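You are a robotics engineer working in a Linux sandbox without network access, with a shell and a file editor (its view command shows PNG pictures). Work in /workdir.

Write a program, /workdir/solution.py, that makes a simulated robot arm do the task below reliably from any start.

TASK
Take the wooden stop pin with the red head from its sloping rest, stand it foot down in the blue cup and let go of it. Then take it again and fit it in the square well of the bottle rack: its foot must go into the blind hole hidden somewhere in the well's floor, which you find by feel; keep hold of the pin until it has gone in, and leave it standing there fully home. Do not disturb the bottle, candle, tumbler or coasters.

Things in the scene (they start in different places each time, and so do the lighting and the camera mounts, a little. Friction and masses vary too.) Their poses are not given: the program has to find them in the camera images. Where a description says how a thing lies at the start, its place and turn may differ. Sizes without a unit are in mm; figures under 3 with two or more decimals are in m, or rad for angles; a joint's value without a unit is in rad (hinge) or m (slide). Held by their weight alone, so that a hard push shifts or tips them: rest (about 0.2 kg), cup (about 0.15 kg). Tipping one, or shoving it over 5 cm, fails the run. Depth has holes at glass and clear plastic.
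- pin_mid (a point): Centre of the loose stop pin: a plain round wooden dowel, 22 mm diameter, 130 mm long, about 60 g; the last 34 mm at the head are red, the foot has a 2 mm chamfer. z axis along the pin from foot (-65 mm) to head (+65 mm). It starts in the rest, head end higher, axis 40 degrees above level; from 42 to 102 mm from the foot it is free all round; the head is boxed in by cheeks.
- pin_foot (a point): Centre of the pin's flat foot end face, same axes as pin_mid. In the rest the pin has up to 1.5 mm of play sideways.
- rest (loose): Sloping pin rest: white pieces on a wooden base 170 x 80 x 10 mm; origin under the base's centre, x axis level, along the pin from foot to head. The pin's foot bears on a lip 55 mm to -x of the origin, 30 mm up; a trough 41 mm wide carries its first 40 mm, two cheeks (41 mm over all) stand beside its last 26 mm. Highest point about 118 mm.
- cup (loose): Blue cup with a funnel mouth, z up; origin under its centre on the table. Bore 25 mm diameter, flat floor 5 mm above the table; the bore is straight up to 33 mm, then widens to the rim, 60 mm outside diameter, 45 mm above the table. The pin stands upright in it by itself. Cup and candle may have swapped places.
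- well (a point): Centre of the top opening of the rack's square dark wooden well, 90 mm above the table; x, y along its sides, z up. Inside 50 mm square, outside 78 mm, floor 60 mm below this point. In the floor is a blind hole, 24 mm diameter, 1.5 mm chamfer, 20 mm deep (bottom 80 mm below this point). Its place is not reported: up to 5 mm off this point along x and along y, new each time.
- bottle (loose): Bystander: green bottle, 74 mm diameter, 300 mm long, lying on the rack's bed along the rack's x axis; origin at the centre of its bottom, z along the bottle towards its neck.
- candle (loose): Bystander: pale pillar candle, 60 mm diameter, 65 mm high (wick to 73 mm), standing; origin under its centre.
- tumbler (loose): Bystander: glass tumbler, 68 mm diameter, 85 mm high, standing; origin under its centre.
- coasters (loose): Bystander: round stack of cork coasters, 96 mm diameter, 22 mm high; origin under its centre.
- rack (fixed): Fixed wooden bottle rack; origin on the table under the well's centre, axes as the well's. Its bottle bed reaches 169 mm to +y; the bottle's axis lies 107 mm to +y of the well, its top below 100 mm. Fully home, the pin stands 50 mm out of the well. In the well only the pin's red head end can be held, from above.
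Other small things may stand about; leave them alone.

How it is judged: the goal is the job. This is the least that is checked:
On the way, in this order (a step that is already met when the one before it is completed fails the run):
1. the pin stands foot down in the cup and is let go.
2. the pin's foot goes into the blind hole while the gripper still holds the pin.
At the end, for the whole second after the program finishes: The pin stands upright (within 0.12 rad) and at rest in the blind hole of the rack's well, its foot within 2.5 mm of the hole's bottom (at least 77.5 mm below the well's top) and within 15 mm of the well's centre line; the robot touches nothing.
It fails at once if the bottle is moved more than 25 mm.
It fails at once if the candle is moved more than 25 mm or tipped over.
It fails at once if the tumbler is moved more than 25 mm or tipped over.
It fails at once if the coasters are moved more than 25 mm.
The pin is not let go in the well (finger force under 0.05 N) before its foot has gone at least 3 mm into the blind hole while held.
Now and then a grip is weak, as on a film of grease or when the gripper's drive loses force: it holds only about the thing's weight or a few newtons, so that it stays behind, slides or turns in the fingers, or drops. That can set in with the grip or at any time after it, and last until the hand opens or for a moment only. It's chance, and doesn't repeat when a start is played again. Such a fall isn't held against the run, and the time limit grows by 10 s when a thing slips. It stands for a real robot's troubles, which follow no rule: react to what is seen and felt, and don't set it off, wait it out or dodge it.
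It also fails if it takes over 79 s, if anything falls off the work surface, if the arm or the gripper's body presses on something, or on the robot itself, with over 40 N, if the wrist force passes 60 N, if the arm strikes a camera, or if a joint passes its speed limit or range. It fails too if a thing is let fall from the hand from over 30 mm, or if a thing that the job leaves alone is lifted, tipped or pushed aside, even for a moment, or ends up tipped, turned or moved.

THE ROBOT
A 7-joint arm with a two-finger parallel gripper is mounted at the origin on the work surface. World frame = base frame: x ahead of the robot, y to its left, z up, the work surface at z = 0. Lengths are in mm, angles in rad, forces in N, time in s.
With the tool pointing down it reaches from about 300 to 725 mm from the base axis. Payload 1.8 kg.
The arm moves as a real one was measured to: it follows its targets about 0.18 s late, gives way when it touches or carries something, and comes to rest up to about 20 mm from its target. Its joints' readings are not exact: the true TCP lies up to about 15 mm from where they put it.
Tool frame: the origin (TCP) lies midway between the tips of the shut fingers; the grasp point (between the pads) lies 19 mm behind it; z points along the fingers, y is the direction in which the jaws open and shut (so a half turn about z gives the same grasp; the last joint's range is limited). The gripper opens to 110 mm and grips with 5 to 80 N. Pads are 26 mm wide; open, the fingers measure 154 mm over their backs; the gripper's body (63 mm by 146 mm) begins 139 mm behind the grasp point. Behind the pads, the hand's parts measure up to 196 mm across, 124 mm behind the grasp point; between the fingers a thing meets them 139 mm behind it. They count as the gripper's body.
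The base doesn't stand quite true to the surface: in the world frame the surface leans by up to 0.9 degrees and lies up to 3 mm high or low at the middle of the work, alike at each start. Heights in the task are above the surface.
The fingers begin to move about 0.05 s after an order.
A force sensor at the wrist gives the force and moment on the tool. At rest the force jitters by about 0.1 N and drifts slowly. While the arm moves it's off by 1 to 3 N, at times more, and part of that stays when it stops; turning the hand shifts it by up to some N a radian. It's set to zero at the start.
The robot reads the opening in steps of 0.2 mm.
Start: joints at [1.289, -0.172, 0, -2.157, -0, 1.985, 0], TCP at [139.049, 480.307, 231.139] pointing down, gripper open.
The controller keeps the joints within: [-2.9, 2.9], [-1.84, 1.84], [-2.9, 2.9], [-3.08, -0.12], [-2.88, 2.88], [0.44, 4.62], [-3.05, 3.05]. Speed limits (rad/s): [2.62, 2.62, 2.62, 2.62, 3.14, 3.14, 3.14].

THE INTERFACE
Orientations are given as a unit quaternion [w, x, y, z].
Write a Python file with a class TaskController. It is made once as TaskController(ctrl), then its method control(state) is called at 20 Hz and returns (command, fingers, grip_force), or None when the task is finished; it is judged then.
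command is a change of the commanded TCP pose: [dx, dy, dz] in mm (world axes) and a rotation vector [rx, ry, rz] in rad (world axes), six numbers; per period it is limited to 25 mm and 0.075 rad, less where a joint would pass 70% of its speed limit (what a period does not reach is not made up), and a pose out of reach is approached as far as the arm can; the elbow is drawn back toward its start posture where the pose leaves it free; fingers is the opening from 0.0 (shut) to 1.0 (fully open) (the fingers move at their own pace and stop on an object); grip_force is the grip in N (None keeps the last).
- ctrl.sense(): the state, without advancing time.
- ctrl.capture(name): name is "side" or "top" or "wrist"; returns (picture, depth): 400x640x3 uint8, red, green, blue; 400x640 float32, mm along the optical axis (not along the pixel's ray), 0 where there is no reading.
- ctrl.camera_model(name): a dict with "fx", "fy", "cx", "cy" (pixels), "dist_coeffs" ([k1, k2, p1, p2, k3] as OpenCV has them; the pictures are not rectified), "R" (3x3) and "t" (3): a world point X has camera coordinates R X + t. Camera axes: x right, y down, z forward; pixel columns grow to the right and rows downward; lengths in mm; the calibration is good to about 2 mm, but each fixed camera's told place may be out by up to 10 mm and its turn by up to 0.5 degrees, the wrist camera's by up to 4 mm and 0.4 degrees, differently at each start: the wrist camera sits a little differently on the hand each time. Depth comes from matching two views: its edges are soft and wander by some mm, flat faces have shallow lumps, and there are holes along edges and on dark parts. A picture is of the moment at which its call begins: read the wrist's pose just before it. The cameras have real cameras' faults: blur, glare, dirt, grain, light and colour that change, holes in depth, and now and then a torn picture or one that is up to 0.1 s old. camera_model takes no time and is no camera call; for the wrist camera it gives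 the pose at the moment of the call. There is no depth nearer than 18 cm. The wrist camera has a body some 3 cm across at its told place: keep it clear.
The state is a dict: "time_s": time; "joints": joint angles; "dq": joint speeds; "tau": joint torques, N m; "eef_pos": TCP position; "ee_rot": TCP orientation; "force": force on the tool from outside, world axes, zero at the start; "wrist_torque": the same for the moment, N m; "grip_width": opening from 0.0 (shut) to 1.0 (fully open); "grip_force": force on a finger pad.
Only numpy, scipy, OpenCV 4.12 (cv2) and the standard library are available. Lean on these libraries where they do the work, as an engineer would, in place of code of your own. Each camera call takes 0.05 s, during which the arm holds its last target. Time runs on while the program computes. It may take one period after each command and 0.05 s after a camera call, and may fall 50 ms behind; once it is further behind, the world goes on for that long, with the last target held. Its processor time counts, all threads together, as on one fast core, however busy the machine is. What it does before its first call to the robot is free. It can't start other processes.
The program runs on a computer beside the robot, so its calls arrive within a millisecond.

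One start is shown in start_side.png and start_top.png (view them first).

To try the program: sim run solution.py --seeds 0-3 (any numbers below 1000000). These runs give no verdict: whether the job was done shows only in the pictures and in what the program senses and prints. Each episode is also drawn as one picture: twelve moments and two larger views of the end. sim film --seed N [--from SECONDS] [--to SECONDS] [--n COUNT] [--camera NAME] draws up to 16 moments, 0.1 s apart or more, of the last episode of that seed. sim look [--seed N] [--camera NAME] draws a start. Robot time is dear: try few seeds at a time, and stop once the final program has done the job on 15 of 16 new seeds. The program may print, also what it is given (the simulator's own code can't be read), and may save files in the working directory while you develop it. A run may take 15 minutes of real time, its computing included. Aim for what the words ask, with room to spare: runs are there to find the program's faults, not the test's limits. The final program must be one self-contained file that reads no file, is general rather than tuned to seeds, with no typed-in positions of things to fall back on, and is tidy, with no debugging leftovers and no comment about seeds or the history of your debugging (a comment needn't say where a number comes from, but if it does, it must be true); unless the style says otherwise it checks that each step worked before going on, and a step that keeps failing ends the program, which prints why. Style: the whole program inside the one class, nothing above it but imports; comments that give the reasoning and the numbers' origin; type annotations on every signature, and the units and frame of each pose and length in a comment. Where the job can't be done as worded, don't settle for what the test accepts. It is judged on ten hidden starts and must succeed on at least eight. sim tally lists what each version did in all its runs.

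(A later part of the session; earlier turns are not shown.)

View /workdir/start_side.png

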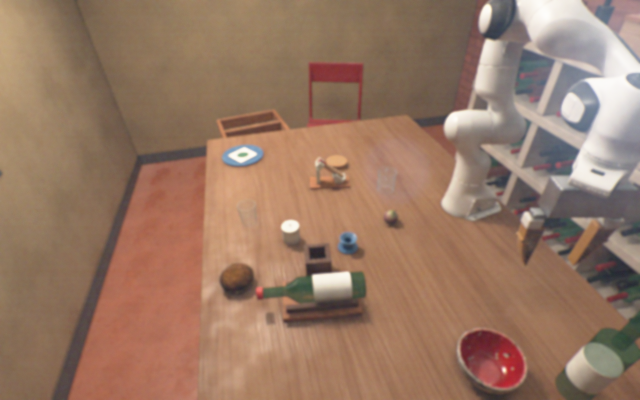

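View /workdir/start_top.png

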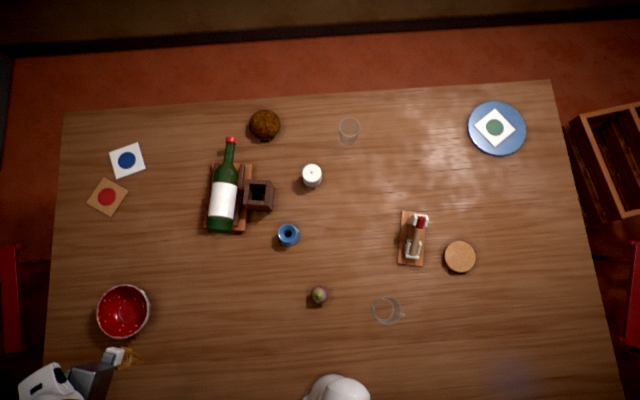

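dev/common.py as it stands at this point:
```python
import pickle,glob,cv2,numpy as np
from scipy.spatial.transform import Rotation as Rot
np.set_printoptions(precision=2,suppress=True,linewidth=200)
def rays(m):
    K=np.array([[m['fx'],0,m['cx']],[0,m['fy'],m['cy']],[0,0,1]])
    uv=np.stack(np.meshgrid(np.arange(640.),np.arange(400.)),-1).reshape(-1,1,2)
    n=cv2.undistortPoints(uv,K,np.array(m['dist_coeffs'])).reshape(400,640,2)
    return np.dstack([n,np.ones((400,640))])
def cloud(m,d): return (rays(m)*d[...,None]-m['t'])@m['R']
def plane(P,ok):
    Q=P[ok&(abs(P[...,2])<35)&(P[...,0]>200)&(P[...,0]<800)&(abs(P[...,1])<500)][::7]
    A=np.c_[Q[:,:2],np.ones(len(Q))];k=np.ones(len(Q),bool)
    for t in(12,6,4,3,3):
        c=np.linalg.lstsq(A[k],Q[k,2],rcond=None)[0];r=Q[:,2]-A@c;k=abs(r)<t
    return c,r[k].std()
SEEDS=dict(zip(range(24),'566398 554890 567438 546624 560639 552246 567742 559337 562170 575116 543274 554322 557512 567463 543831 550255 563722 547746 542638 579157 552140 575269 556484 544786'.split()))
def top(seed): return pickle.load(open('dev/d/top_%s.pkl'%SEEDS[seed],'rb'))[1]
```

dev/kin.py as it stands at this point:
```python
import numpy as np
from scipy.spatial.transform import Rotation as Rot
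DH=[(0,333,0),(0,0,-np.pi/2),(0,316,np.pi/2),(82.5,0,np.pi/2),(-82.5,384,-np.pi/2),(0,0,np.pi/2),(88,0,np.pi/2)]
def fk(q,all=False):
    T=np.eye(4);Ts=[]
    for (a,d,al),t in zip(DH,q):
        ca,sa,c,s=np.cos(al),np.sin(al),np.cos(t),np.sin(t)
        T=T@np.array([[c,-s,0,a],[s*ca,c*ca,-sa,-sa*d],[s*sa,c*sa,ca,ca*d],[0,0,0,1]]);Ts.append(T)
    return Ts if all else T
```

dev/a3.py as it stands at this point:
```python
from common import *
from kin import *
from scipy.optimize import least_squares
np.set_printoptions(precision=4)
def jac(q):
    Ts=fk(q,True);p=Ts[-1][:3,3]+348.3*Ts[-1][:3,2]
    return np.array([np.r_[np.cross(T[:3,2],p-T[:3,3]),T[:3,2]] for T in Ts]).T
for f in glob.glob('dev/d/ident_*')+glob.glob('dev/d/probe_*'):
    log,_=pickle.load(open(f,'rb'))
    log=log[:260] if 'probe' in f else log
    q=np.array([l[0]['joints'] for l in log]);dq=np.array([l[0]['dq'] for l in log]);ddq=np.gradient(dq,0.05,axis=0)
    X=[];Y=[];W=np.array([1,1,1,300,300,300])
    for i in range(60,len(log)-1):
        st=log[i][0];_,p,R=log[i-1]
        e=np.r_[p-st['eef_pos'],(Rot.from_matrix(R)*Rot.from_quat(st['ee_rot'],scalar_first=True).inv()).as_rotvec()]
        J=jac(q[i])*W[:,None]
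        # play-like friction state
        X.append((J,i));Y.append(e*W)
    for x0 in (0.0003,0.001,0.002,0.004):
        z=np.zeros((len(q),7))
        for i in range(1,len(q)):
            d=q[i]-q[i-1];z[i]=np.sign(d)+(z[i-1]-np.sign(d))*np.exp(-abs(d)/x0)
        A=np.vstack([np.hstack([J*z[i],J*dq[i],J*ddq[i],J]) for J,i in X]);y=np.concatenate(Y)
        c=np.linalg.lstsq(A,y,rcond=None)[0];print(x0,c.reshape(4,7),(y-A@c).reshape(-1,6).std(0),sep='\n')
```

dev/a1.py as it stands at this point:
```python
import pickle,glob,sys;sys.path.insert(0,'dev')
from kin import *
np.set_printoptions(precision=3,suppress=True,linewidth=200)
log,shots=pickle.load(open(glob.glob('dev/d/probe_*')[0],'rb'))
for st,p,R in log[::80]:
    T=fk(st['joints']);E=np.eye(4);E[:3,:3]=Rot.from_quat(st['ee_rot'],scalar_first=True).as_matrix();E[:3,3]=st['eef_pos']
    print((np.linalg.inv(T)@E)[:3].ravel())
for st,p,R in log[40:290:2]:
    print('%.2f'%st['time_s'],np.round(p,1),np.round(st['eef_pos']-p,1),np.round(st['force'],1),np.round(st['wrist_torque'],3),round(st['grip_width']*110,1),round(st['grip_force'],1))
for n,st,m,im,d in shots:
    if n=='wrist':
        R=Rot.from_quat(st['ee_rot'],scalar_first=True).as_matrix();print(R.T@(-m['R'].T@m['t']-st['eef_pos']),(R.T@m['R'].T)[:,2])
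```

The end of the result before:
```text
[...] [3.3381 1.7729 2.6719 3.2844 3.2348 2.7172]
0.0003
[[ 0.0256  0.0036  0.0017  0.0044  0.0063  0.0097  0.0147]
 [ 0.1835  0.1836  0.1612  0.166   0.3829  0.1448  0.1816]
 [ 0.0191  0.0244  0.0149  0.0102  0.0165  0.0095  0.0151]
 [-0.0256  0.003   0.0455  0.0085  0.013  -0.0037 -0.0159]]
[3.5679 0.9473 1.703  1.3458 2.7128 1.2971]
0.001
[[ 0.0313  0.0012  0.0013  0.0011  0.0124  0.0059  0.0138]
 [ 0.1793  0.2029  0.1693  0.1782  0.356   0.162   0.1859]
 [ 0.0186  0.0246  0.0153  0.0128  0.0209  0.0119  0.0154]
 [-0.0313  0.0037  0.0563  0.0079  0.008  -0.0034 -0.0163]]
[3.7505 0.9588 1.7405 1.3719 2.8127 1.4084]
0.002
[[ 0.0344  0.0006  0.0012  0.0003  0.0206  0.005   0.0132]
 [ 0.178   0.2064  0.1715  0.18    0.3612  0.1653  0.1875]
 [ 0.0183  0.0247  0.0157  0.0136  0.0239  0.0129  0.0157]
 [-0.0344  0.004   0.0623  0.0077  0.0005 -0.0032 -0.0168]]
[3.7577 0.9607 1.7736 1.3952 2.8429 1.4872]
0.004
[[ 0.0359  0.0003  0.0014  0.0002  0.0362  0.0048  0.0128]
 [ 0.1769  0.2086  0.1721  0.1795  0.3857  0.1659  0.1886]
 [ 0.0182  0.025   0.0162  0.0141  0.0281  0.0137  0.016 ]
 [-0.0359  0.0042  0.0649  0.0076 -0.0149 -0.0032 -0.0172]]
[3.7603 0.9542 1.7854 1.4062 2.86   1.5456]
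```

```bash
cd /workdir; cat > dev/plot.py <<'E'
import cv2,numpy as np
def plot(panels,fn='m.png',W=1500,H=170):
    out=[]
    for name,t,Y in panels:
        Y=np.array(Y,float).reshape(len(t),-1);im=np.full((H,W,3),255,np.uint8);lo,hi=np.nanmin(Y),np.nanmax(Y)+1e-9;t=np.array(t)
        X=lambda t_:(60+(t_-t[0])/(t[-1]-t[0])*(W-70));Yy=lambda y:(H-12-(y-lo)/(hi-lo)*(H-24))
        for k in range(int(t[0])+1,int(t[-1])+1):
            cv2.line(im,(int(X(k)),0),(int(X(k)),H),(230,230,230));cv2.putText(im,str(k),(int(X(k)),H-2),0,.3,(0,0,0))
        if lo<0<hi: cv2.line(im,(60,int(Yy(0))),(W,int(Yy(0))),(170,170,170))
        for j in range(Y.shape[1]):
            cv2.polylines(im,[np.c_[X(t),Yy(Y[:,j])].astype(np.int32)],False,[(0,0,220),(0,160,0),(220,0,0),(0,0,0),(200,0,200),(0,160,200),(160,160,0)][j%7],1,cv2.LINE_AA)
        cv2.putText(im,'%.3g'%hi,(0,14),0,.4,(0,0,0));cv2.putText(im,'%.3g'%lo,(0,H-8),0,.4,(0,0,0));cv2.putText(im,name,(0,H//2),0,.4,(0,0,0));im[-1]=0
        out.append(im)
    cv2.imwrite(fn,np.vstack(out))
E
cat > dev/a4.py <<'E'
from common import *
from kin import *
from plot import plot
def jac(q):
    Ts=fk(q,True);p=Ts[-1][:3,3]+348.3*Ts[-1][:3,2]
    return np.array([np.r_[np.cross(T[:3,2],p-T[:3,3]),T[:3,2]] for T in Ts]).T
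log,_=pickle.load(open(glob.glob('dev/d/ident_*')[0],'rb'))
log=log[130:410]
t=[l[0]['time_s'] for l in log];q=np.array([l[0]['joints'] for l in log]);tau=np.array([l[0]['tau'] for l in log]);dq=np.array([l[0]['dq'] for l in log])
E=[]
for i,(st,p,R) in enumerate(log):
    e=np.r_[p-st['eef_pos'],(Rot.from_matrix(R)*Rot.from_quat(st['ee_rot'],scalar_first=True).inv()).as_rotvec()]
    E.append(np.linalg.pinv(jac(q[i]))@e)
E=np.array(E)
plot([('q%d'%(j+1),t,np.c_[q[:,j]-q[:,j].mean(),q[:,j]-q[:,j].mean()+E[:,j],E[:,j]]) for j in range(7)]+[('tau1,7',t,tau[:,[0,6]]),('tau5',t,tau[:,4])])
E
python3 dev/a4.py
```

View /workdir/m.png

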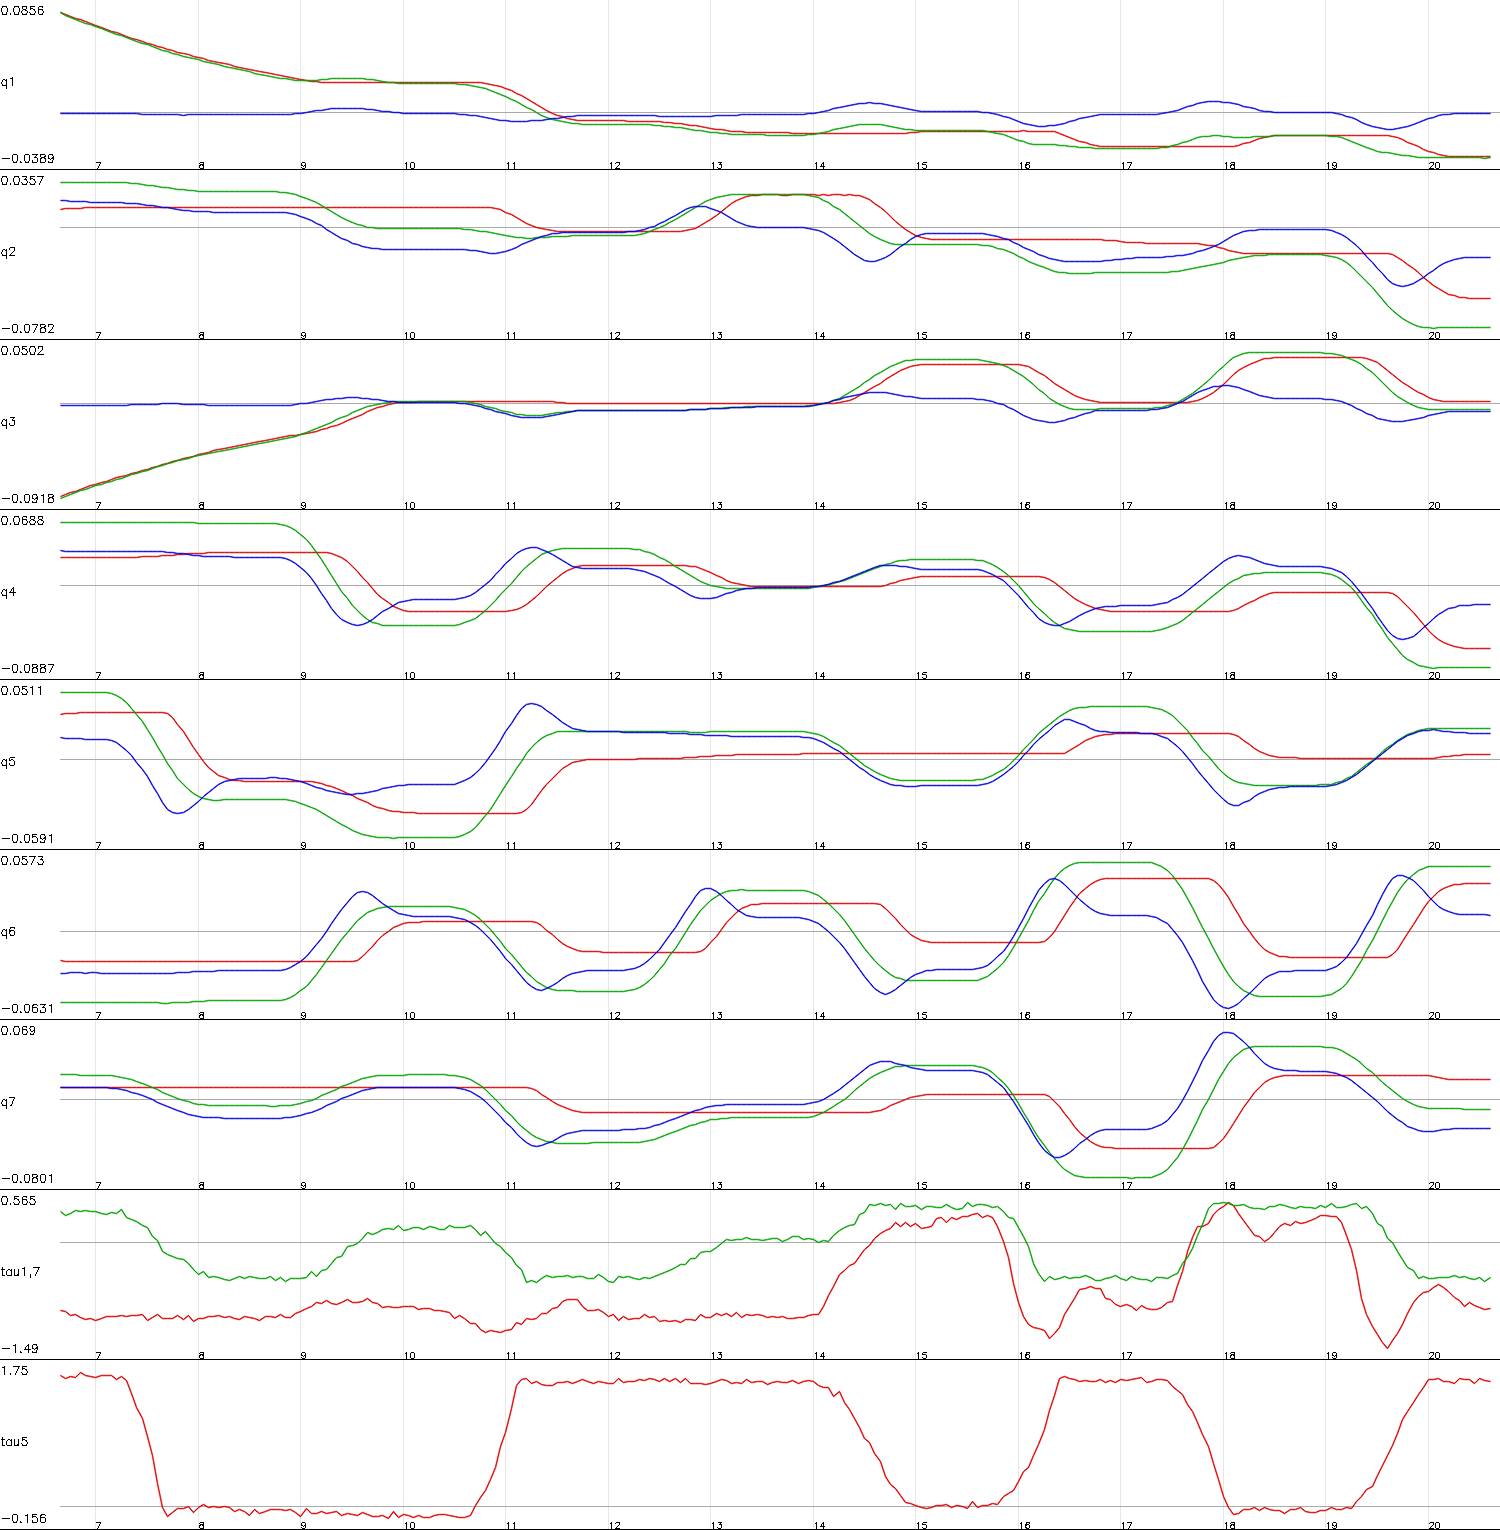

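```bash
cd /workdir; cat > dev/a5.py <<'E'
from common import *
from kin import *
from scipy.optimize import least_squares
np.set_printoptions(precision=3)
def jac(q,L):
    Ts=fk(q,True);p=Ts[-1][:3,3]+L*Ts[-1][:3,2]
    return np.array([np.r_[np.cross(T[:3,2],p-T[:3,3])/1000,T[:3,2]] for T in Ts]).T
for f in glob.glob('dev/d/ident_*')+glob.glob('dev/d/probe_*'):
  log,_=pickle.load(open(f,'rb'))
  log=log[:260] if 'probe' in f else log
  q=np.array([l[0]['joints'] for l in log]);dq=np.array([l[0]['dq'] for l in log]);tau=np.array([l[0]['tau'] for l in log])
  E=np.array([np.r_[(log[max(i-1,0)][1]-st['eef_pos'])/1000,(Rot.from_matrix(log[max(i-1,0)][2])*Rot.from_quat(st['ee_rot'],scalar_first=True).inv()).as_rotvec()] for i,(st,_,_) in enumerate(log)])
  J=np.array([jac(a,348.3) for a in q])
  # gravity basis: potential energy regressors
  def greg(q):
      Ts=fk(q,True);c=[]
      for k in range(1,7):
          for v in (Ts[k][:3,0],Ts[k][:3,1],Ts[k][:3,2]):
              c.append([np.cross(Ts[j][:3,2],v)[2] if j<=k else 0 for j in range(7)])
          c.append([np.cross(Ts[j][:3,2],(Ts[k][:3,3]-Ts[j][:3,3])/1000)[2] if j<=k else 0 for j in range(7)])
      return np.array(c).T
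  G=np.array([greg(a) for a in q]);W=np.array([1000,1000,1000,300,300,300])
  for L in (107,348.3):
    Jf=np.array([jac(a,L) for a in q])
    sl=np.arange(60,len(q))
    def res(x,ret=False):
        K=np.diag(np.array([40,30,50,25,35,25,10])*x[:7])+Jf.transpose(0,2,1)@(np.repeat(x[7:9],3)[:,None]*Jf)
        D=np.diag(np.array([4,6,5,5,3,2,1])*x[9])+Jf.transpose(0,2,1)@(np.repeat(x[10:12],3)[:,None]*Jf)
        C=W[:,None]*J@np.linalg.inv(K)
        y=(E*W-np.einsum('nij,nj->ni',C,tau+np.einsum('nij,nj->ni',D,dq))-x[12]*W*np.einsum('nij,nj->ni',J,dq))[sl]
        A=(C@np.concatenate([G,np.tile(np.eye(7),(len(q),1,1))],2))[sl].reshape(len(sl)*6,-1)
        c=np.linalg.lstsq(A,y.ravel(),rcond=1e-4)[0]
        if ret: return c
        return np.r_[y.ravel()-A@c,(x[:7]-1)*10]
    r=least_squares(res,np.r_[np.ones(7),400,15,1,37,2,0.02],x_scale='jac')
    print(L,r.x,r.fun[:-7].reshape(-1,6).std(0))
  # friction
  ddq=np.gradient(dq,.05,axis=0);rows=[];y=[]
  for i in range(60,len(q)):
      for j in range(7):
          if abs(dq[i,j])>0.01:
              e=np.eye(7)[j];rows.append(np.r_[e*np.sign(dq[i,j]),e*dq[i,j],e*ddq[i,j],e,G[i,j]]);y.append(tau[i,j])
  A=np.array(rows);c=np.linalg.lstsq(A,y,rcond=1e-6)[0];print(c[:21].reshape(3,7),np.std(y-A@c))
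E
python3 dev/a5.py
```

```text
107 [  1.173   1.057   1.02    0.924   0.978   0.916   0.959 376.048  15.005   1.122  28.559   1.744   0.055] [0.611 0.521 0.738 0.591 0.71  0.684]
348.3 [  2.512   1.269   2.649   1.348   0.736   0.88    1.025 194.534  13.549   1.07    1.912   1.581   0.073] [0.936 1.326 1.177 0.983 0.968 0.902]
[[ 0.699  1.236  0.718  0.953  0.827  0.579  0.513]
 [ 0.55  -0.715  0.133  0.734  0.378  0.271  0.05 ]
 [-0.129  1.198  0.673  0.512  0.122  0.009  0.042]] 0.11206126384179961
107 [  0.504   1.073   0.991   1.088   1.049   0.967   0.866 251.877  16.931   0.654  11.415  -0.942   0.091] [0.742 0.877 0.677 0.244 0.46  0.383]
348.3 [  0.962   1.274   1.263   1.101   1.076   1.045   0.746 201.249  18.045   0.44   11.472  -2.376   0.1  ] [0.839 0.997 0.754 0.634 0.694 0.623]
[[ 0.446  1.138  0.417  1.188  9.206  0.631  0.244]
 [ 1.245  4.358  2.228 -1.622 14.176 -0.323  0.002]
 [ 1.954  1.491  2.063  0.791  6.756 -0.082  0.024]] 0.21437574682596833
```

```bash
cd /workdir; cat > dev/surro.py <<'E'
"""My own rough stand-in for the arm, for tuning the servo offline."""
import numpy as np
from kin import *
MS=[4.97,0.647,3.23,3.59,1.226,1.667,0.736+1.1]
CM=np.array([(4,2,-48),(-3,-29,3),(28,39,-67),(-53,104,27),(-12,41,-38),(60,-14,-10),(5,0,125)])
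def jacp(Ts,p,n=7):
    Z=np.array([T[:3,2] for T in Ts]);O=np.array([T[:3,3] for T in Ts])
    J=np.vstack([np.cross(Z,p-O).T/1000,Z.T]);J[:,n:]=0;return J
class Arm:
    def __init__(s,q,fs=1.0,load=2.0,contact=None):
        s.q=np.array(q,float);s.qc=s.q.copy();s.dq=np.zeros(7);s.t=0;s.fr=np.array([.7,1.2,.7,.95,.83,.58,.5])*fs;s.load=load
        T=fk(s.q);s.p=T[:3,3]+348.3*T[:3,2];s.R=Rot.from_matrix(T[:3,:3]);s.contact=contact;s.F=np.zeros(3);s.f=np.zeros(7);s.rng=np.random.default_rng(0)
    def state(s):
        T=fk(s.q);return dict(time_s=s.t,joints=s.q.copy(),dq=s.dq+s.rng.normal(0,.001,7),eef_pos=T[:3,3]+348.3*T[:3,2],ee_rot=Rot.from_matrix(T[:3,:3]).as_quat(scalar_first=True),force=s.F+s.rng.normal(0,.15,3),grip_width=.2,grip_force=20.)
    def step(s,c):
        s.p=s.p+c[:3];s.R=Rot.from_rotvec(c[3:])*s.R;q0=s.qc.copy()
        for it in range(3):
            Ts=fk(s.qc,True);p=Ts[-1][:3,3]+348.3*Ts[-1][:3,2];J=jacp(Ts,p);Ji=np.linalg.pinv(J)
            s.qc=s.qc+Ji@np.r_[(s.p-p)/1000,(s.R*Rot.from_matrix(Ts[-1][:3,:3]).inv()).as_rotvec()]
            if it==0: s.qc+=(np.eye(7)-Ji@J)[:,2]*(-s.qc[2])*0.06
        Ts=fk(s.q,True);Jf=jacp(Ts,Ts[-1][:3,3]+107*Ts[-1][:3,2]);M=np.diag([.2,.2,.2,.2,.08,.08,.08])
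        for k in range(7):
            J=jacp(Ts,Ts[k][:3,:3]@CM[k]+Ts[k][:3,3],k+1);M+=MS[k]*J[:3].T@J[:3]+.015*J[3:].T@J[3:]
        K=np.diag([40,30,50,25,35,25,10.])+Jf.T@np.diag([400]*3+[15]*3)@Jf;D=np.diag([4,6,5,5,3,2,1.])+Jf.T@np.diag([37]*3+[2]*3)@Jf
        foot=Ts[-1][:3,3]+(348.3+96)*Ts[-1][:3,2];Jc=jacp(Ts,foot)[:3];qs=s.q.copy()
        dt=.002;A=np.linalg.inv(M+dt*D)
        for i in range(25):
            qc=q0+(s.qc-q0)*min(1,max(0,(i-5)/20))
            if s.contact: s.F=s.contact(foot+Jc@(s.q-qs)*1000,Jc@s.dq*1000)
            v=A@(M@s.dq+dt*(K@(qc-s.q)-s.load*Jf[2]+Jc.T@s.F))+dt*A@s.f
            for it in range(3):
                for j in range(7):
                    f=min(max(s.f[j]-v[j]/(dt*A[j,j]),-s.fr[j]),s.fr[j]);v+=dt*A[:,j]*(f-s.f[j]);s.f[j]=f
            s.dq=v;s.q=s.q+dt*v
        s.t+=.05
if __name__=='__main__':
    from common import *
    from plot import plot
    log,_=pickle.load(open(glob.glob('dev/d/ident_*')[0],'rb'));log=log[:420]
    a=Arm(log[0][0]['joints']);E=[];Q=[]
    for st,p,R in log:
        E.append(np.c_[a.state()['eef_pos']-p,st['eef_pos']-p].clip(-25,25));Q.append([a.q[2],st['joints'][2]])
        a.step(np.r_[p-a.p,(Rot.from_matrix(R)*a.R.inv()).as_rotvec()])
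    E=np.array(E);t=[l[0]['time_s'] for l in log]
    plot([('xyz'[j],t,E[:,j]) for j in range(3)]+[('q3',t,Q)])
E
python3 dev/surro.py
```

View /workdir/m.png

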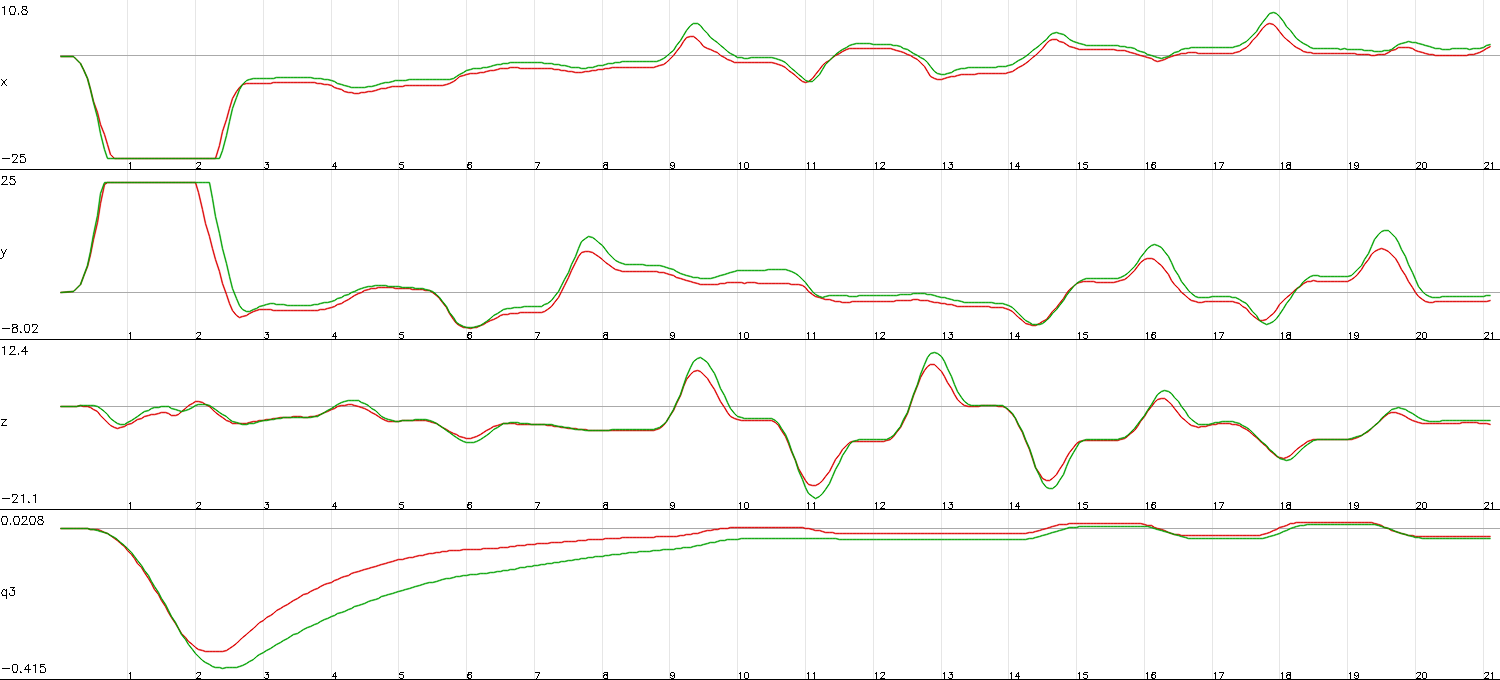

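```bash
cd /workdir; python3 - <<'E'
s=open('dev/surro.py').read()
s=s.replace("*0.06\n","*0.04\n").replace("qc=q0+(s.qc-q0)*min(1,max(0,(i-5)/20))","s.buf.append(q0+(s.qc-q0)*(i+1)/25);qc=s.buf.pop(0)").replace("s.f=np.zeros(7);","s.f=np.zeros(7);s.buf=[s.q.copy()]*15;")
open('dev/surro.py','w').write(s)
E
cat > dev/tune.py <<'E'
import os;os.environ['OMP_NUM_THREADS']='1';os.environ['OPENBLAS_NUM_THREADS']='1'
from surro import *
from plot import plot
import sys
FR=np.array([.7,1.2,.7,.95,.83,.58,.5])
def run(P,fs,load,seed,show=False):
    kf,v0,e0,ki,kp,lead,kv,ksl=P
    a=Arm([1.289,-.172,0,-2.157,0,1.985,0],fs,load);rng=np.random.default_rng(seed)
    p,R=a.p.copy(),a.R;cp,cR=p.copy(),R;D0=Rot.from_euler('z',-1.289)*R;I=np.zeros(7);s=np.zeros(7);L=[];out=[]
    T=Rot.from_euler('z',1.4)*Rot.from_euler('y',-.87)*D0
    wp=[([520,130,160],D0,2.0),([520,-200,160],D0,1.5),([560,-220,130],D0,.8),([560,-220,60],D0,1.2),([562,-222,60],D0,.3),([560,-220,200],D0,1.),([560,-20,150],T,2.),([560,20,115],T,.8),([560,20,62],T,1.6)]
    for g,G,Tm in wp:
        g=np.array(g,float)+(rng.uniform(-1,1,3));p0,R0=p,R;rv=(G*R0.inv()).as_rotvec();n=int(Tm*20);es=[]
        f=lambda i:(lambda u:u**3*(10-15*u+6*u*u))(min(1,max(0,i/n)))
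        for i in range(n+20):
            st=a.state();q=st['joints'];Ts=fk(q,True);J=jacp(Ts,st['eef_pos']);Jf=jacp(Ts,Ts[-1][:3,3]+107*Ts[-1][:3,2]);Ji=np.linalg.pinv(J)
            K=np.diag([40,30,50,25,35,25,10.])+Jf.T@np.diag([400]*3+[15]*3)@Jf
            u=f(i-lead);p=p0+u*(g-p0);R=Rot.from_rotvec(rv*u)*R0
            e=np.r_[(p-st['eef_pos'])/1000,(R*Rot.from_quat(st['ee_rot'],scalar_first=True).inv()).as_rotvec()];eq=Ji@e
            vq=Ji@np.r_[(g-p0)/1000,rv]*(f(i-lead+kv+.5)-f(i-lead+kv-.5))*20
            s=np.clip(vq/v0+eq/e0,-1,1)
            slow=np.abs(vq).max()<ksl
            if slow: I=np.clip(I+ki*FR*np.clip(eq/.003,-1,1),-FR*1.5,FR*1.5)
            off=J@np.linalg.solve(K,kf*FR*s+I+2*Jf[2])+kp*np.clip(e,[-.005]*3+[-.02]*3,[.005]*3+[.02]*3)
            u=f(i);tp=p0+u*(g-p0)+off[:3]*1000;tR=Rot.from_rotvec(off[3:])*Rot.from_rotvec(rv*u)*R0
            a.step(np.r_[tp-cp,(tR*cR.inv()).as_rotvec()]);cp,cR=tp,tR
            L.append(np.r_[a.t,e[:3]*1000,e[3:]]);es.append(np.linalg.norm(e*[1000,1000,1000,100,100,100]))
        p,R=g,G
        out.append([np.mean(es[:n+4]),es[n+6],np.mean(es[n+10:])])
    if show:
        L=np.array(L);plot([('p',L[:,0],L[:,1:4].clip(-8,8)),('r',L[:,0],L[:,4:].clip(-.02,.02))],H=350);print(np.round(out,1))
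    return np.array(out)
def cost(P):
    o=np.array([run(P,fs,ld,k) for k,(fs,ld) in enumerate([(1,2,),(.8,1),(1.25,3.5)])])
    return o[:,[3,5,7,8],0].mean()*.5+o[:,:,1].mean()*.5+o[:,:,2].mean()
if __name__=='__main__':
    from multiprocessing import Pool
    P=np.array([.8,.03,.004,.06,.3,4.5,1.5,.15]);best=cost(P);print(best);rng=np.random.default_rng(0)
    with Pool(4) as pool:
        for it in range(14):
            C=[P*np.exp(rng.normal(0,1,8)*[.12,.4,.35,.3,.4,.07,.3,.4]*(rng.random(8)<.6)) for _ in range(8)];c=pool.map(cost,C)
            if min(c)<best: best=min(c);P=C[int(np.argmin(c))];print(best,np.round(P,4),flush=True)
    run(P,1,2,0,True)
E
time python3 dev/tune.py
```

View /workdir/m.png

```text
3.929262615685124
3.549319231583083 [8.000e-01 2.640e-02 4.000e-03 6.000e-02 3.000e-01 4.500e+00 1.500e+00
 1.726e-01]
2.742785907505201 [8.0000e-01 1.8000e-02 1.3000e-03 6.0000e-02 3.0000e-01 4.3924e+00
 1.9384e+00 1.7260e-01]
2.555874702223861 [8.3800e-01 3.5400e-02 1.7000e-03 3.7900e-02 6.7490e-01 4.3924e+00
 1.4888e+00 3.1140e-01]
2.460114731713401 [8.3800e-01 3.5400e-02 2.0000e-03 3.7900e-02 5.0830e-01 4.3924e+00
 1.4888e+00 3.1140e-01]
2.4176514452139135 [8.3800e-01 3.5400e-02 2.1000e-03 4.7200e-02 6.6720e-01 4.3625e+00
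 1.5571e+00 3.0830e-01]
[[7.1 0.4 0.9]
 [5.4 2.4 1.4]
 [2.8 1.2 1.3]
 [1.2 1.1 0.9]
 [0.7 2.1 1.1]
 [2.9 0.4 0.5]
 [3.8 0.7 0.6]
 [2.  1.1 0.7]
 [1.  0.3 0.4]]

real	8m4.442s
user	29m37.906s
sys	0m0.503s
```

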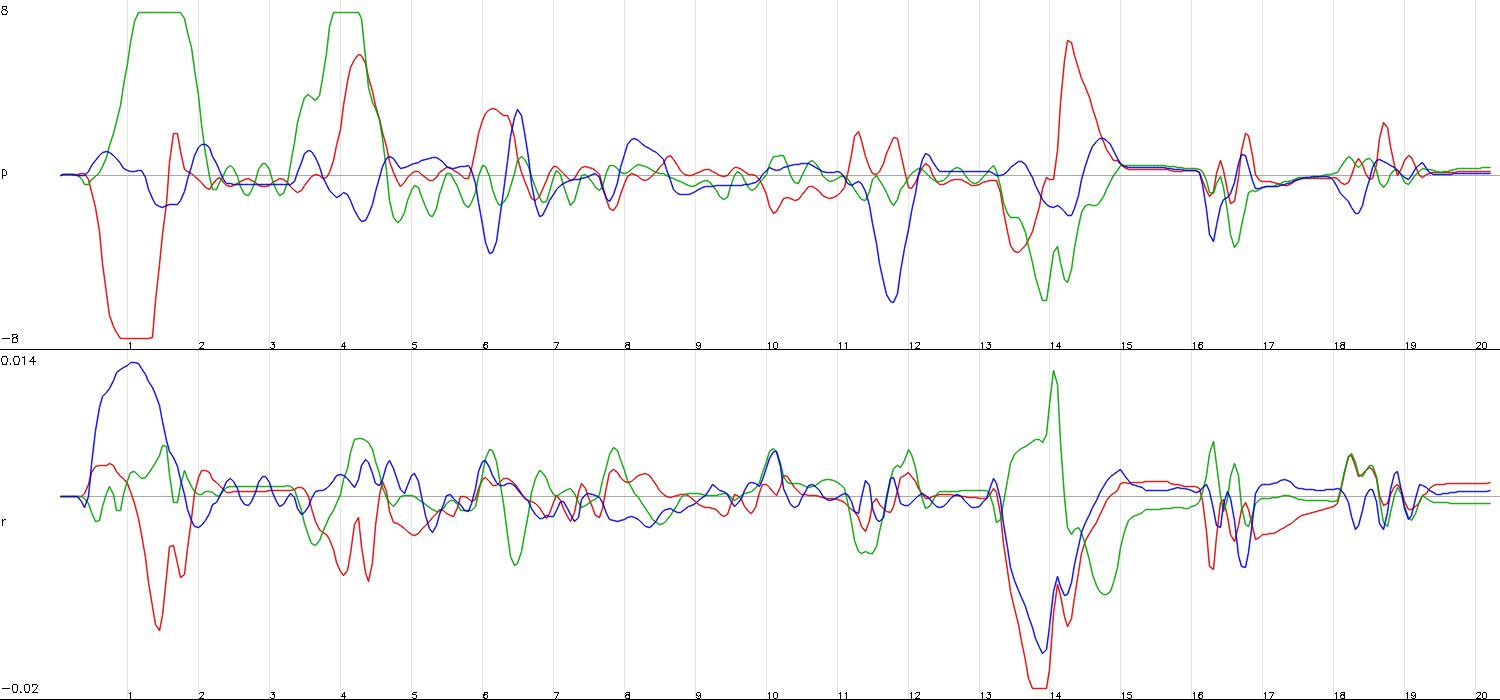

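```bash
cd /workdir; cat > dev/core.py <<'E'
import math
from collections import deque
import cv2
import numpy as np
from scipy.optimize import least_squares
from scipy.spatial.transform import Rotation
from types import SimpleNamespace


class Core:
    LINKS = ((0, 333, 0), (0, 0, -1), (0, 316, 1), (82.5, 0, 1), (-82.5, 384, -1), (0, 0, 1), (88, 0, 1))
    FRICTION = np.array([0.7, 1.2, 0.7, 0.95, 0.83, 0.58, 0.5])
    BAND = np.array([6, 2, 6, 2, 3, 2, 3]) * 1e-3
    CELL = 4.0
    ORIGIN = np.array([240.0, -560.0])
    GRID = (150, 280)

    def __init__(self, ctrl):
        self.ctrl = ctrl
        self.rays = {}
        self.opening, self.force = 110.0, 40.0
        self.script = self.job()
        self.mount = np.zeros(3)

    def control(self, state):
        self.read(state)
        return next(self.script, None)

    def read(self, state):
        self.state = state
        self.pos = np.array(state['eef_pos'], float)
        self.rot = Rotation.from_quat(state['ee_rot'], scalar_first=True)

    def frames(self, q):
        T, out = np.eye(4), []
        for (a, d, sa), angle in zip(self.LINKS, q):
            ca, c, s = 1 - abs(sa), math.cos(angle), math.sin(angle)
            T = T @ np.array([[c, -s, 0, a], [s * ca, c * ca, -sa, -sa * d], [s * sa, c * sa, ca, ca * d], [0, 0, 0, 1]])
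            out.append(T)
        return np.array(out)

    def jac(self, F, reach):
        tip = F[6, :3, 3] + reach * F[6, :3, 2]
        return np.vstack([np.cross(F[:, :3, 2], tip - F[:, :3, 3]).T / 1000, F[:, :3, 2].T])

    @staticmethod
    def twist(a, b):
        return np.r_[(b[0] - a[0]) / 1000, (b[1] * a[1].inv()).as_rotvec()]

    def start(self):
        self.cmd = (self.pos, self.rot)
        self.refs = deque([self.cmd] * 6, maxlen=6)
        self.trim = np.zeros(7)

    def servo(self, pos, rot):
        self.refs.append((pos, rot))
        F = self.frames(self.state['joints'])
        J, Jf = self.jac(F, 348.3), self.jac(F, 107.0)
        Ji = np.linalg.pinv(J, 0.02)
        K = np.diag([40, 30, 50, 25, 35, 25, 10.]) + Jf.T @ np.diag([400] * 3 + [15] * 3) @ Jf
        err = self.twist((self.pos, self.rot), self.refs[1]) - 0.4 * self.twist(self.refs[0], self.refs[1])
        self.err = err
        eq = Ji @ err
        vq = Ji @ self.twist(self.refs[2], self.refs[3]) * 20
        if np.abs(vq).max() < 0.3:
            self.trim = np.clip(self.trim + 0.045 * np.clip(eq / 0.003, -1, 1), -1.5, 1.5)
        tau = self.FRICTION * (0.83 * np.clip(vq / 0.035 + eq / self.BAND, -1, 1) + self.trim) + 2.0 * Jf[2]
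        lim = np.repeat([0.005, 0.02], 3)
        off = J @ np.linalg.solve(K, tau) + 0.45 * np.clip(err, -lim, lim)
        step = self.twist(self.cmd, (pos + 1000 * off[:3], Rotation.from_rotvec(off[3:]) * rot))
        step /= max(1, np.linalg.norm(step[:3]) / 0.024, np.linalg.norm(step[3:]) / 0.072, np.abs(Ji @ step).max() / 0.075)
        self.cmd = (self.cmd[0] + 1000 * step[:3], Rotation.from_rotvec(step[3:]) * self.cmd[1])
        return np.r_[1000 * step[:3], step[3:]], self.opening / 110, self.force

    def hold(self, n):
        for _ in range(n):
            self.err = self.twist((self.pos, self.rot), self.refs[-1])
            yield np.zeros(6), self.opening / 110, self.force

    def move(self, pos, rot, speed=250, tol=1.0, wait=25):
        p0, r0 = self.refs[-1]
        turn = (rot * r0.inv()).as_rotvec()
        d = np.linalg.norm(pos - p0)
        n = math.ceil(20 * max(0.3 + d / speed, 0.3 + np.linalg.norm(turn) / 0.9))
        for i in range(1, n + 1):
            u = (1 - math.cos(math.pi * i / n)) / 2
            yield self.servo(p0 + u * (pos - p0), Rotation.from_rotvec(u * turn) * r0)
        for i in range(wait):
            yield self.servo(pos, rot)
            if i >= 4 and np.linalg.norm(self.pos - pos) < tol: break

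    @staticmethod
    def attitude(yaw, tilt=0.0):
        return Rotation.from_euler('ZYX', [yaw, -tilt, math.pi])

    def view(self, name, st, m, image, depth):
        K = np.array([[m['fx'], 0, m['cx']], [0, m['fy'], m['cy']], [0, 0, 1]])
        if name not in self.rays:
            px = np.mgrid[:400, :640][::-1].reshape(2, -1).T.astype(np.float32)
            flat = cv2.undistortPoints(px[:, None], K, np.asarray(m['dist_coeffs'])).reshape(400, 640, 2)
            self.rays[name] = np.dstack([flat, np.ones((400, 640), np.float32)])
        R = np.asarray(m['R']); eye = -R.T @ m['t']
        P = (self.rays[name] * depth[..., None]) @ R.astype(np.float32) + eye.astype(np.float32)
        Q = P[::4, ::4][depth[::4, ::4] > 0]
        Q = Q[(abs(Q[:, 2]) < 35) & (Q[:, 0] > 200) & (Q[:, 0] < 800) & (abs(Q[:, 1]) < 500)].astype(float)
        A = np.c_[Q[:, :2], np.ones(len(Q))]; k = np.ones(len(Q), bool)
        for t in (12, 6, 4, 3, 3):
            c = np.linalg.lstsq(A[k], Q[k, 2], rcond=None)[0]; k = abs(Q[:, 2] - A @ c) < t
        h = P[..., 2] - P[..., :2] @ c[:2].astype(np.float32) - np.float32(c[2])
        return SimpleNamespace(image=image, depth=depth, points=P, height=h, plane=c, R=R, eye=eye, valid=depth > 0)

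    def relief(self, v):
        ij = np.floor((v.points[v.valid][:, :2] - self.ORIGIN) / self.CELL + 0.5).astype(int)
        ok = ((ij >= 0) & (ij < self.GRID)).all(1)
        H = np.full(self.GRID, -np.inf, np.float32)
        np.maximum.at(H, tuple(ij[ok].T), v.height[v.valid][ok])
        return H

    def shape(self, kind, x, y):
        if kind == 'cup':
            r = np.hypot(x, y)
            return np.where(r < 30, np.interp(r, [9, 14, 28], [15, 34, 45]), 0), (r < 27) | ((r > 34) & (r < 44)), (0, 70)
        if kind == 'well':
            r = np.maximum(abs(x), abs(y))
            return np.where((r > 25) & (r < 39), 90, 55), (r < 20) | ((r > 26) & (r < 38)) | ((r > 43) & (r < 52)), (55, 110)
        slope = np.minimum(30 + (x + 55) * 0.84 + 12, 116)
        on = (x > -62) & (x < 50) & (abs(y) < np.where((x < -28) | (x > 22), 20, 11))
        return np.where(on, slope, 10), (abs(x) < 80) & (abs(y) < 38), (0, 130)

    def match(self, H, kind, yaws):
        x, y = np.mgrid[-22:23, -22:23] * self.CELL
        seen = np.isfinite(H).astype(np.float32)
        best = (np.inf,); allc = []
        for yaw in yaws:
            c, s = math.cos(yaw), math.sin(yaw)
            T, w, span = self.shape(kind, c * x + s * y, c * y - s * x)
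            Z = np.clip(H, *span) * seen
            f = lambda a, k: cv2.filter2D(a, -1, (k * w / w.sum()).astype(np.float32), borderType=cv2.BORDER_CONSTANT)
            cover = f(seen, 1)
            cost = (f(Z * Z, 1) - 2 * f(Z, T) + f(seen, T * T)) + (1 - cover) * T[w].var()
            cost /= T[w].var()
            allc.append(cost)
            i = np.unravel_index(cost.argmin(), cost.shape)
            if cost[i] < best[0]: best = (cost[i], self.ORIGIN + np.array(i) * self.CELL, yaw, i)
        A = np.min(allc, 0); i = best[3]; A[max(0, i[0] - 10):i[0] + 10, max(0, i[1] - 10):i[1] + 10] = 9
        return best[:3] + (A.min(),)
E
cat > dev/a6.py <<'E'
from common import *
from core import Core
import time
Core.job=lambda s:None
for s in range(24):
    c=Core(None);t=time.process_time();v=c.view(*top(s)[0]);H=c.relief(v);o=''
    for k,y in(('cup',[0]),('well',np.arange(-4,5)*np.pi/18),('rest',np.arange(-18,18)*np.pi/18)):
        r=c.match(H,k,y);o+='%s %.2f (%.2f) %s %.2f | '%(k,r[0],r[3],r[1],r[2])
    print(s,o,round(time.process_time()-t,2))
E
python3 dev/a6.py
```

```text
0 cup 0.11 (0.55) [520. -68.] 0.00 | well 0.31 (0.90) [668. 272.] -0.35 | rest 0.41 (0.68) [ 588. -300.] -0.52 |  1.17
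1 cup 0.13 (0.61) [568. -20.] 0.00 | well 0.32 (0.90) [628. 252.] 0.35 | rest 0.57 (0.68) [ 556. -300.] 0.00 |  1.12
2 cup 0.25 (0.55) [692.  76.] 0.00 | well 0.29 (0.84) [628. 196.] -0.35 | rest 0.61 (0.64) [ 592. -256.] -0.17 |  1.15
3 cup 0.26 (0.65) [680.  64.] 0.00 | well 0.22 (0.92) [564.  92.] 0.17 | rest 0.50 (0.63) [ 576. -264.] -0.17 |  1.17
4 cup 0.11 (0.55) [ 480. -112.] 0.00 | well 0.29 (0.92) [656. 116.] -0.17 | rest 0.50 (0.71) [ 576. -276.] 0.00 |  1.19
5 cup 0.15 (0.61) [568.   4.] 0.00 | well 0.20 (0.91) [500. 252.] -0.17 | rest 0.45 (0.65) [ 520. -160.] 0.35 |  1.16
6 cup 0.15 (0.56) [576. -88.] 0.00 | well 0.18 (0.92) [520. 128.] 0.00 | rest 0.52 (0.66) [ 624. -236.] 0.35 |  1.19
7 cup 0.18 (0.60) [592. -84.] 0.00 | well 0.33 (0.89) [656. 216.] -0.17 | rest 0.44 (0.66) [ 464. -264.] -0.35 |  1.18
8 cup 0.18 (0.53) [ 620. -104.] 0.00 | well 0.29 (0.88) [428. 324.] 0.17 | rest 0.42 (0.65) [ 516. -188.] -0.17 |  1.14
9 cup 0.16 (0.55) [ 628. -112.] 0.00 | well 0.23 (0.97) [568. 204.] 0.17 | rest 0.50 (0.62) [ 488. -352.] -0.17 |  1.07
10 cup 0.15 (0.58) [576. -72.] 0.00 | well 0.28 (0.82) [572. 200.] -0.17 | rest 0.49 (0.64) [ 492. -308.] -0.17 |  1.06
11 cup 0.12 (0.62) [412. 112.] 0.00 | well 0.24 (0.94) [496. 284.] -0.35 | rest 0.38 (0.68) [ 512. -296.] -0.35 |  1.08
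12 cup 0.09 (0.59) [ 472. -100.] 0.00 | well 0.19 (0.90) [440. 248.] -0.17 | rest 0.44 (0.65) [ 564. -316.] -0.35 |  1.1
13 cup 0.16 (0.57) [576.  44.] 0.00 | well 0.26 (0.89) [656. 232.] -0.17 | rest 0.38 (0.72) [ 536. -124.] -0.17 |  1.15
14 cup 0.16 (0.61) [588. -48.] 0.00 | well 0.28 (0.93) [620. 132.] 0.35 | rest 0.45 (0.61) [ 532. -176.] 0.00 |  1.15
15 cup 0.12 (0.55) [464.  96.] 0.00 | well 0.26 (0.91) [600. 176.] -0.17 | rest 0.51 (0.67) [ 496. -236.] 0.00 |  1.13
16 cup 0.09 (0.57) [436. -68.] 0.00 | well 0.19 (0.87) [516.  68.] 0.00 | rest 0.44 (0.60) [612. -88.] 0.17 |  1.18
17 cup 0.07 (0.59) [ 448. -120.] 0.00 | well 0.25 (0.94) [572. 208.] 0.00 | rest 0.51 (0.66) [ 524. -244.] 0.17 |  1.06
18 cup 0.08 (0.53) [440. -60.] 0.00 | well 0.16 (0.93) [452. 128.] -0.17 | rest 0.38 (0.64) [ 500. -156.] 0.35 |  1.16
19 cup 0.18 (0.66) [592.  -8.] 0.00 | well 0.31 (0.91) [628. 224.] -0.17 | rest 0.55 (0.67) [ 644. -216.] 0.17 |  1.14
20 cup 0.07 (0.57) [420. -48.] 0.00 | well 0.23 (0.93) [448. 236.] 0.00 | rest 0.41 (0.61) [ 612. -188.] -0.35 |  1.07
21 cup 0.13 (0.63) [540.  56.] 0.00 | well 0.26 (0.88) [508. 236.] -0.17 | rest 0.41 (0.65) [ 544. -220.] -0.52 |  1.14
22 cup 0.14 (0.63) [580.  28.] 0.00 | well 0.23 (0.87) [548. 200.] 0.17 | rest 0.45 (0.65) [ 532. -352.] -0.52 |  1.0
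23 cup 0.21 (0.57) [704. -16.] 0.00 | well 0.28 (0.93) [484. 304.] -0.17 | rest 0.47 (0.66) [ 480. -312.] -0.35 |  1.12
```

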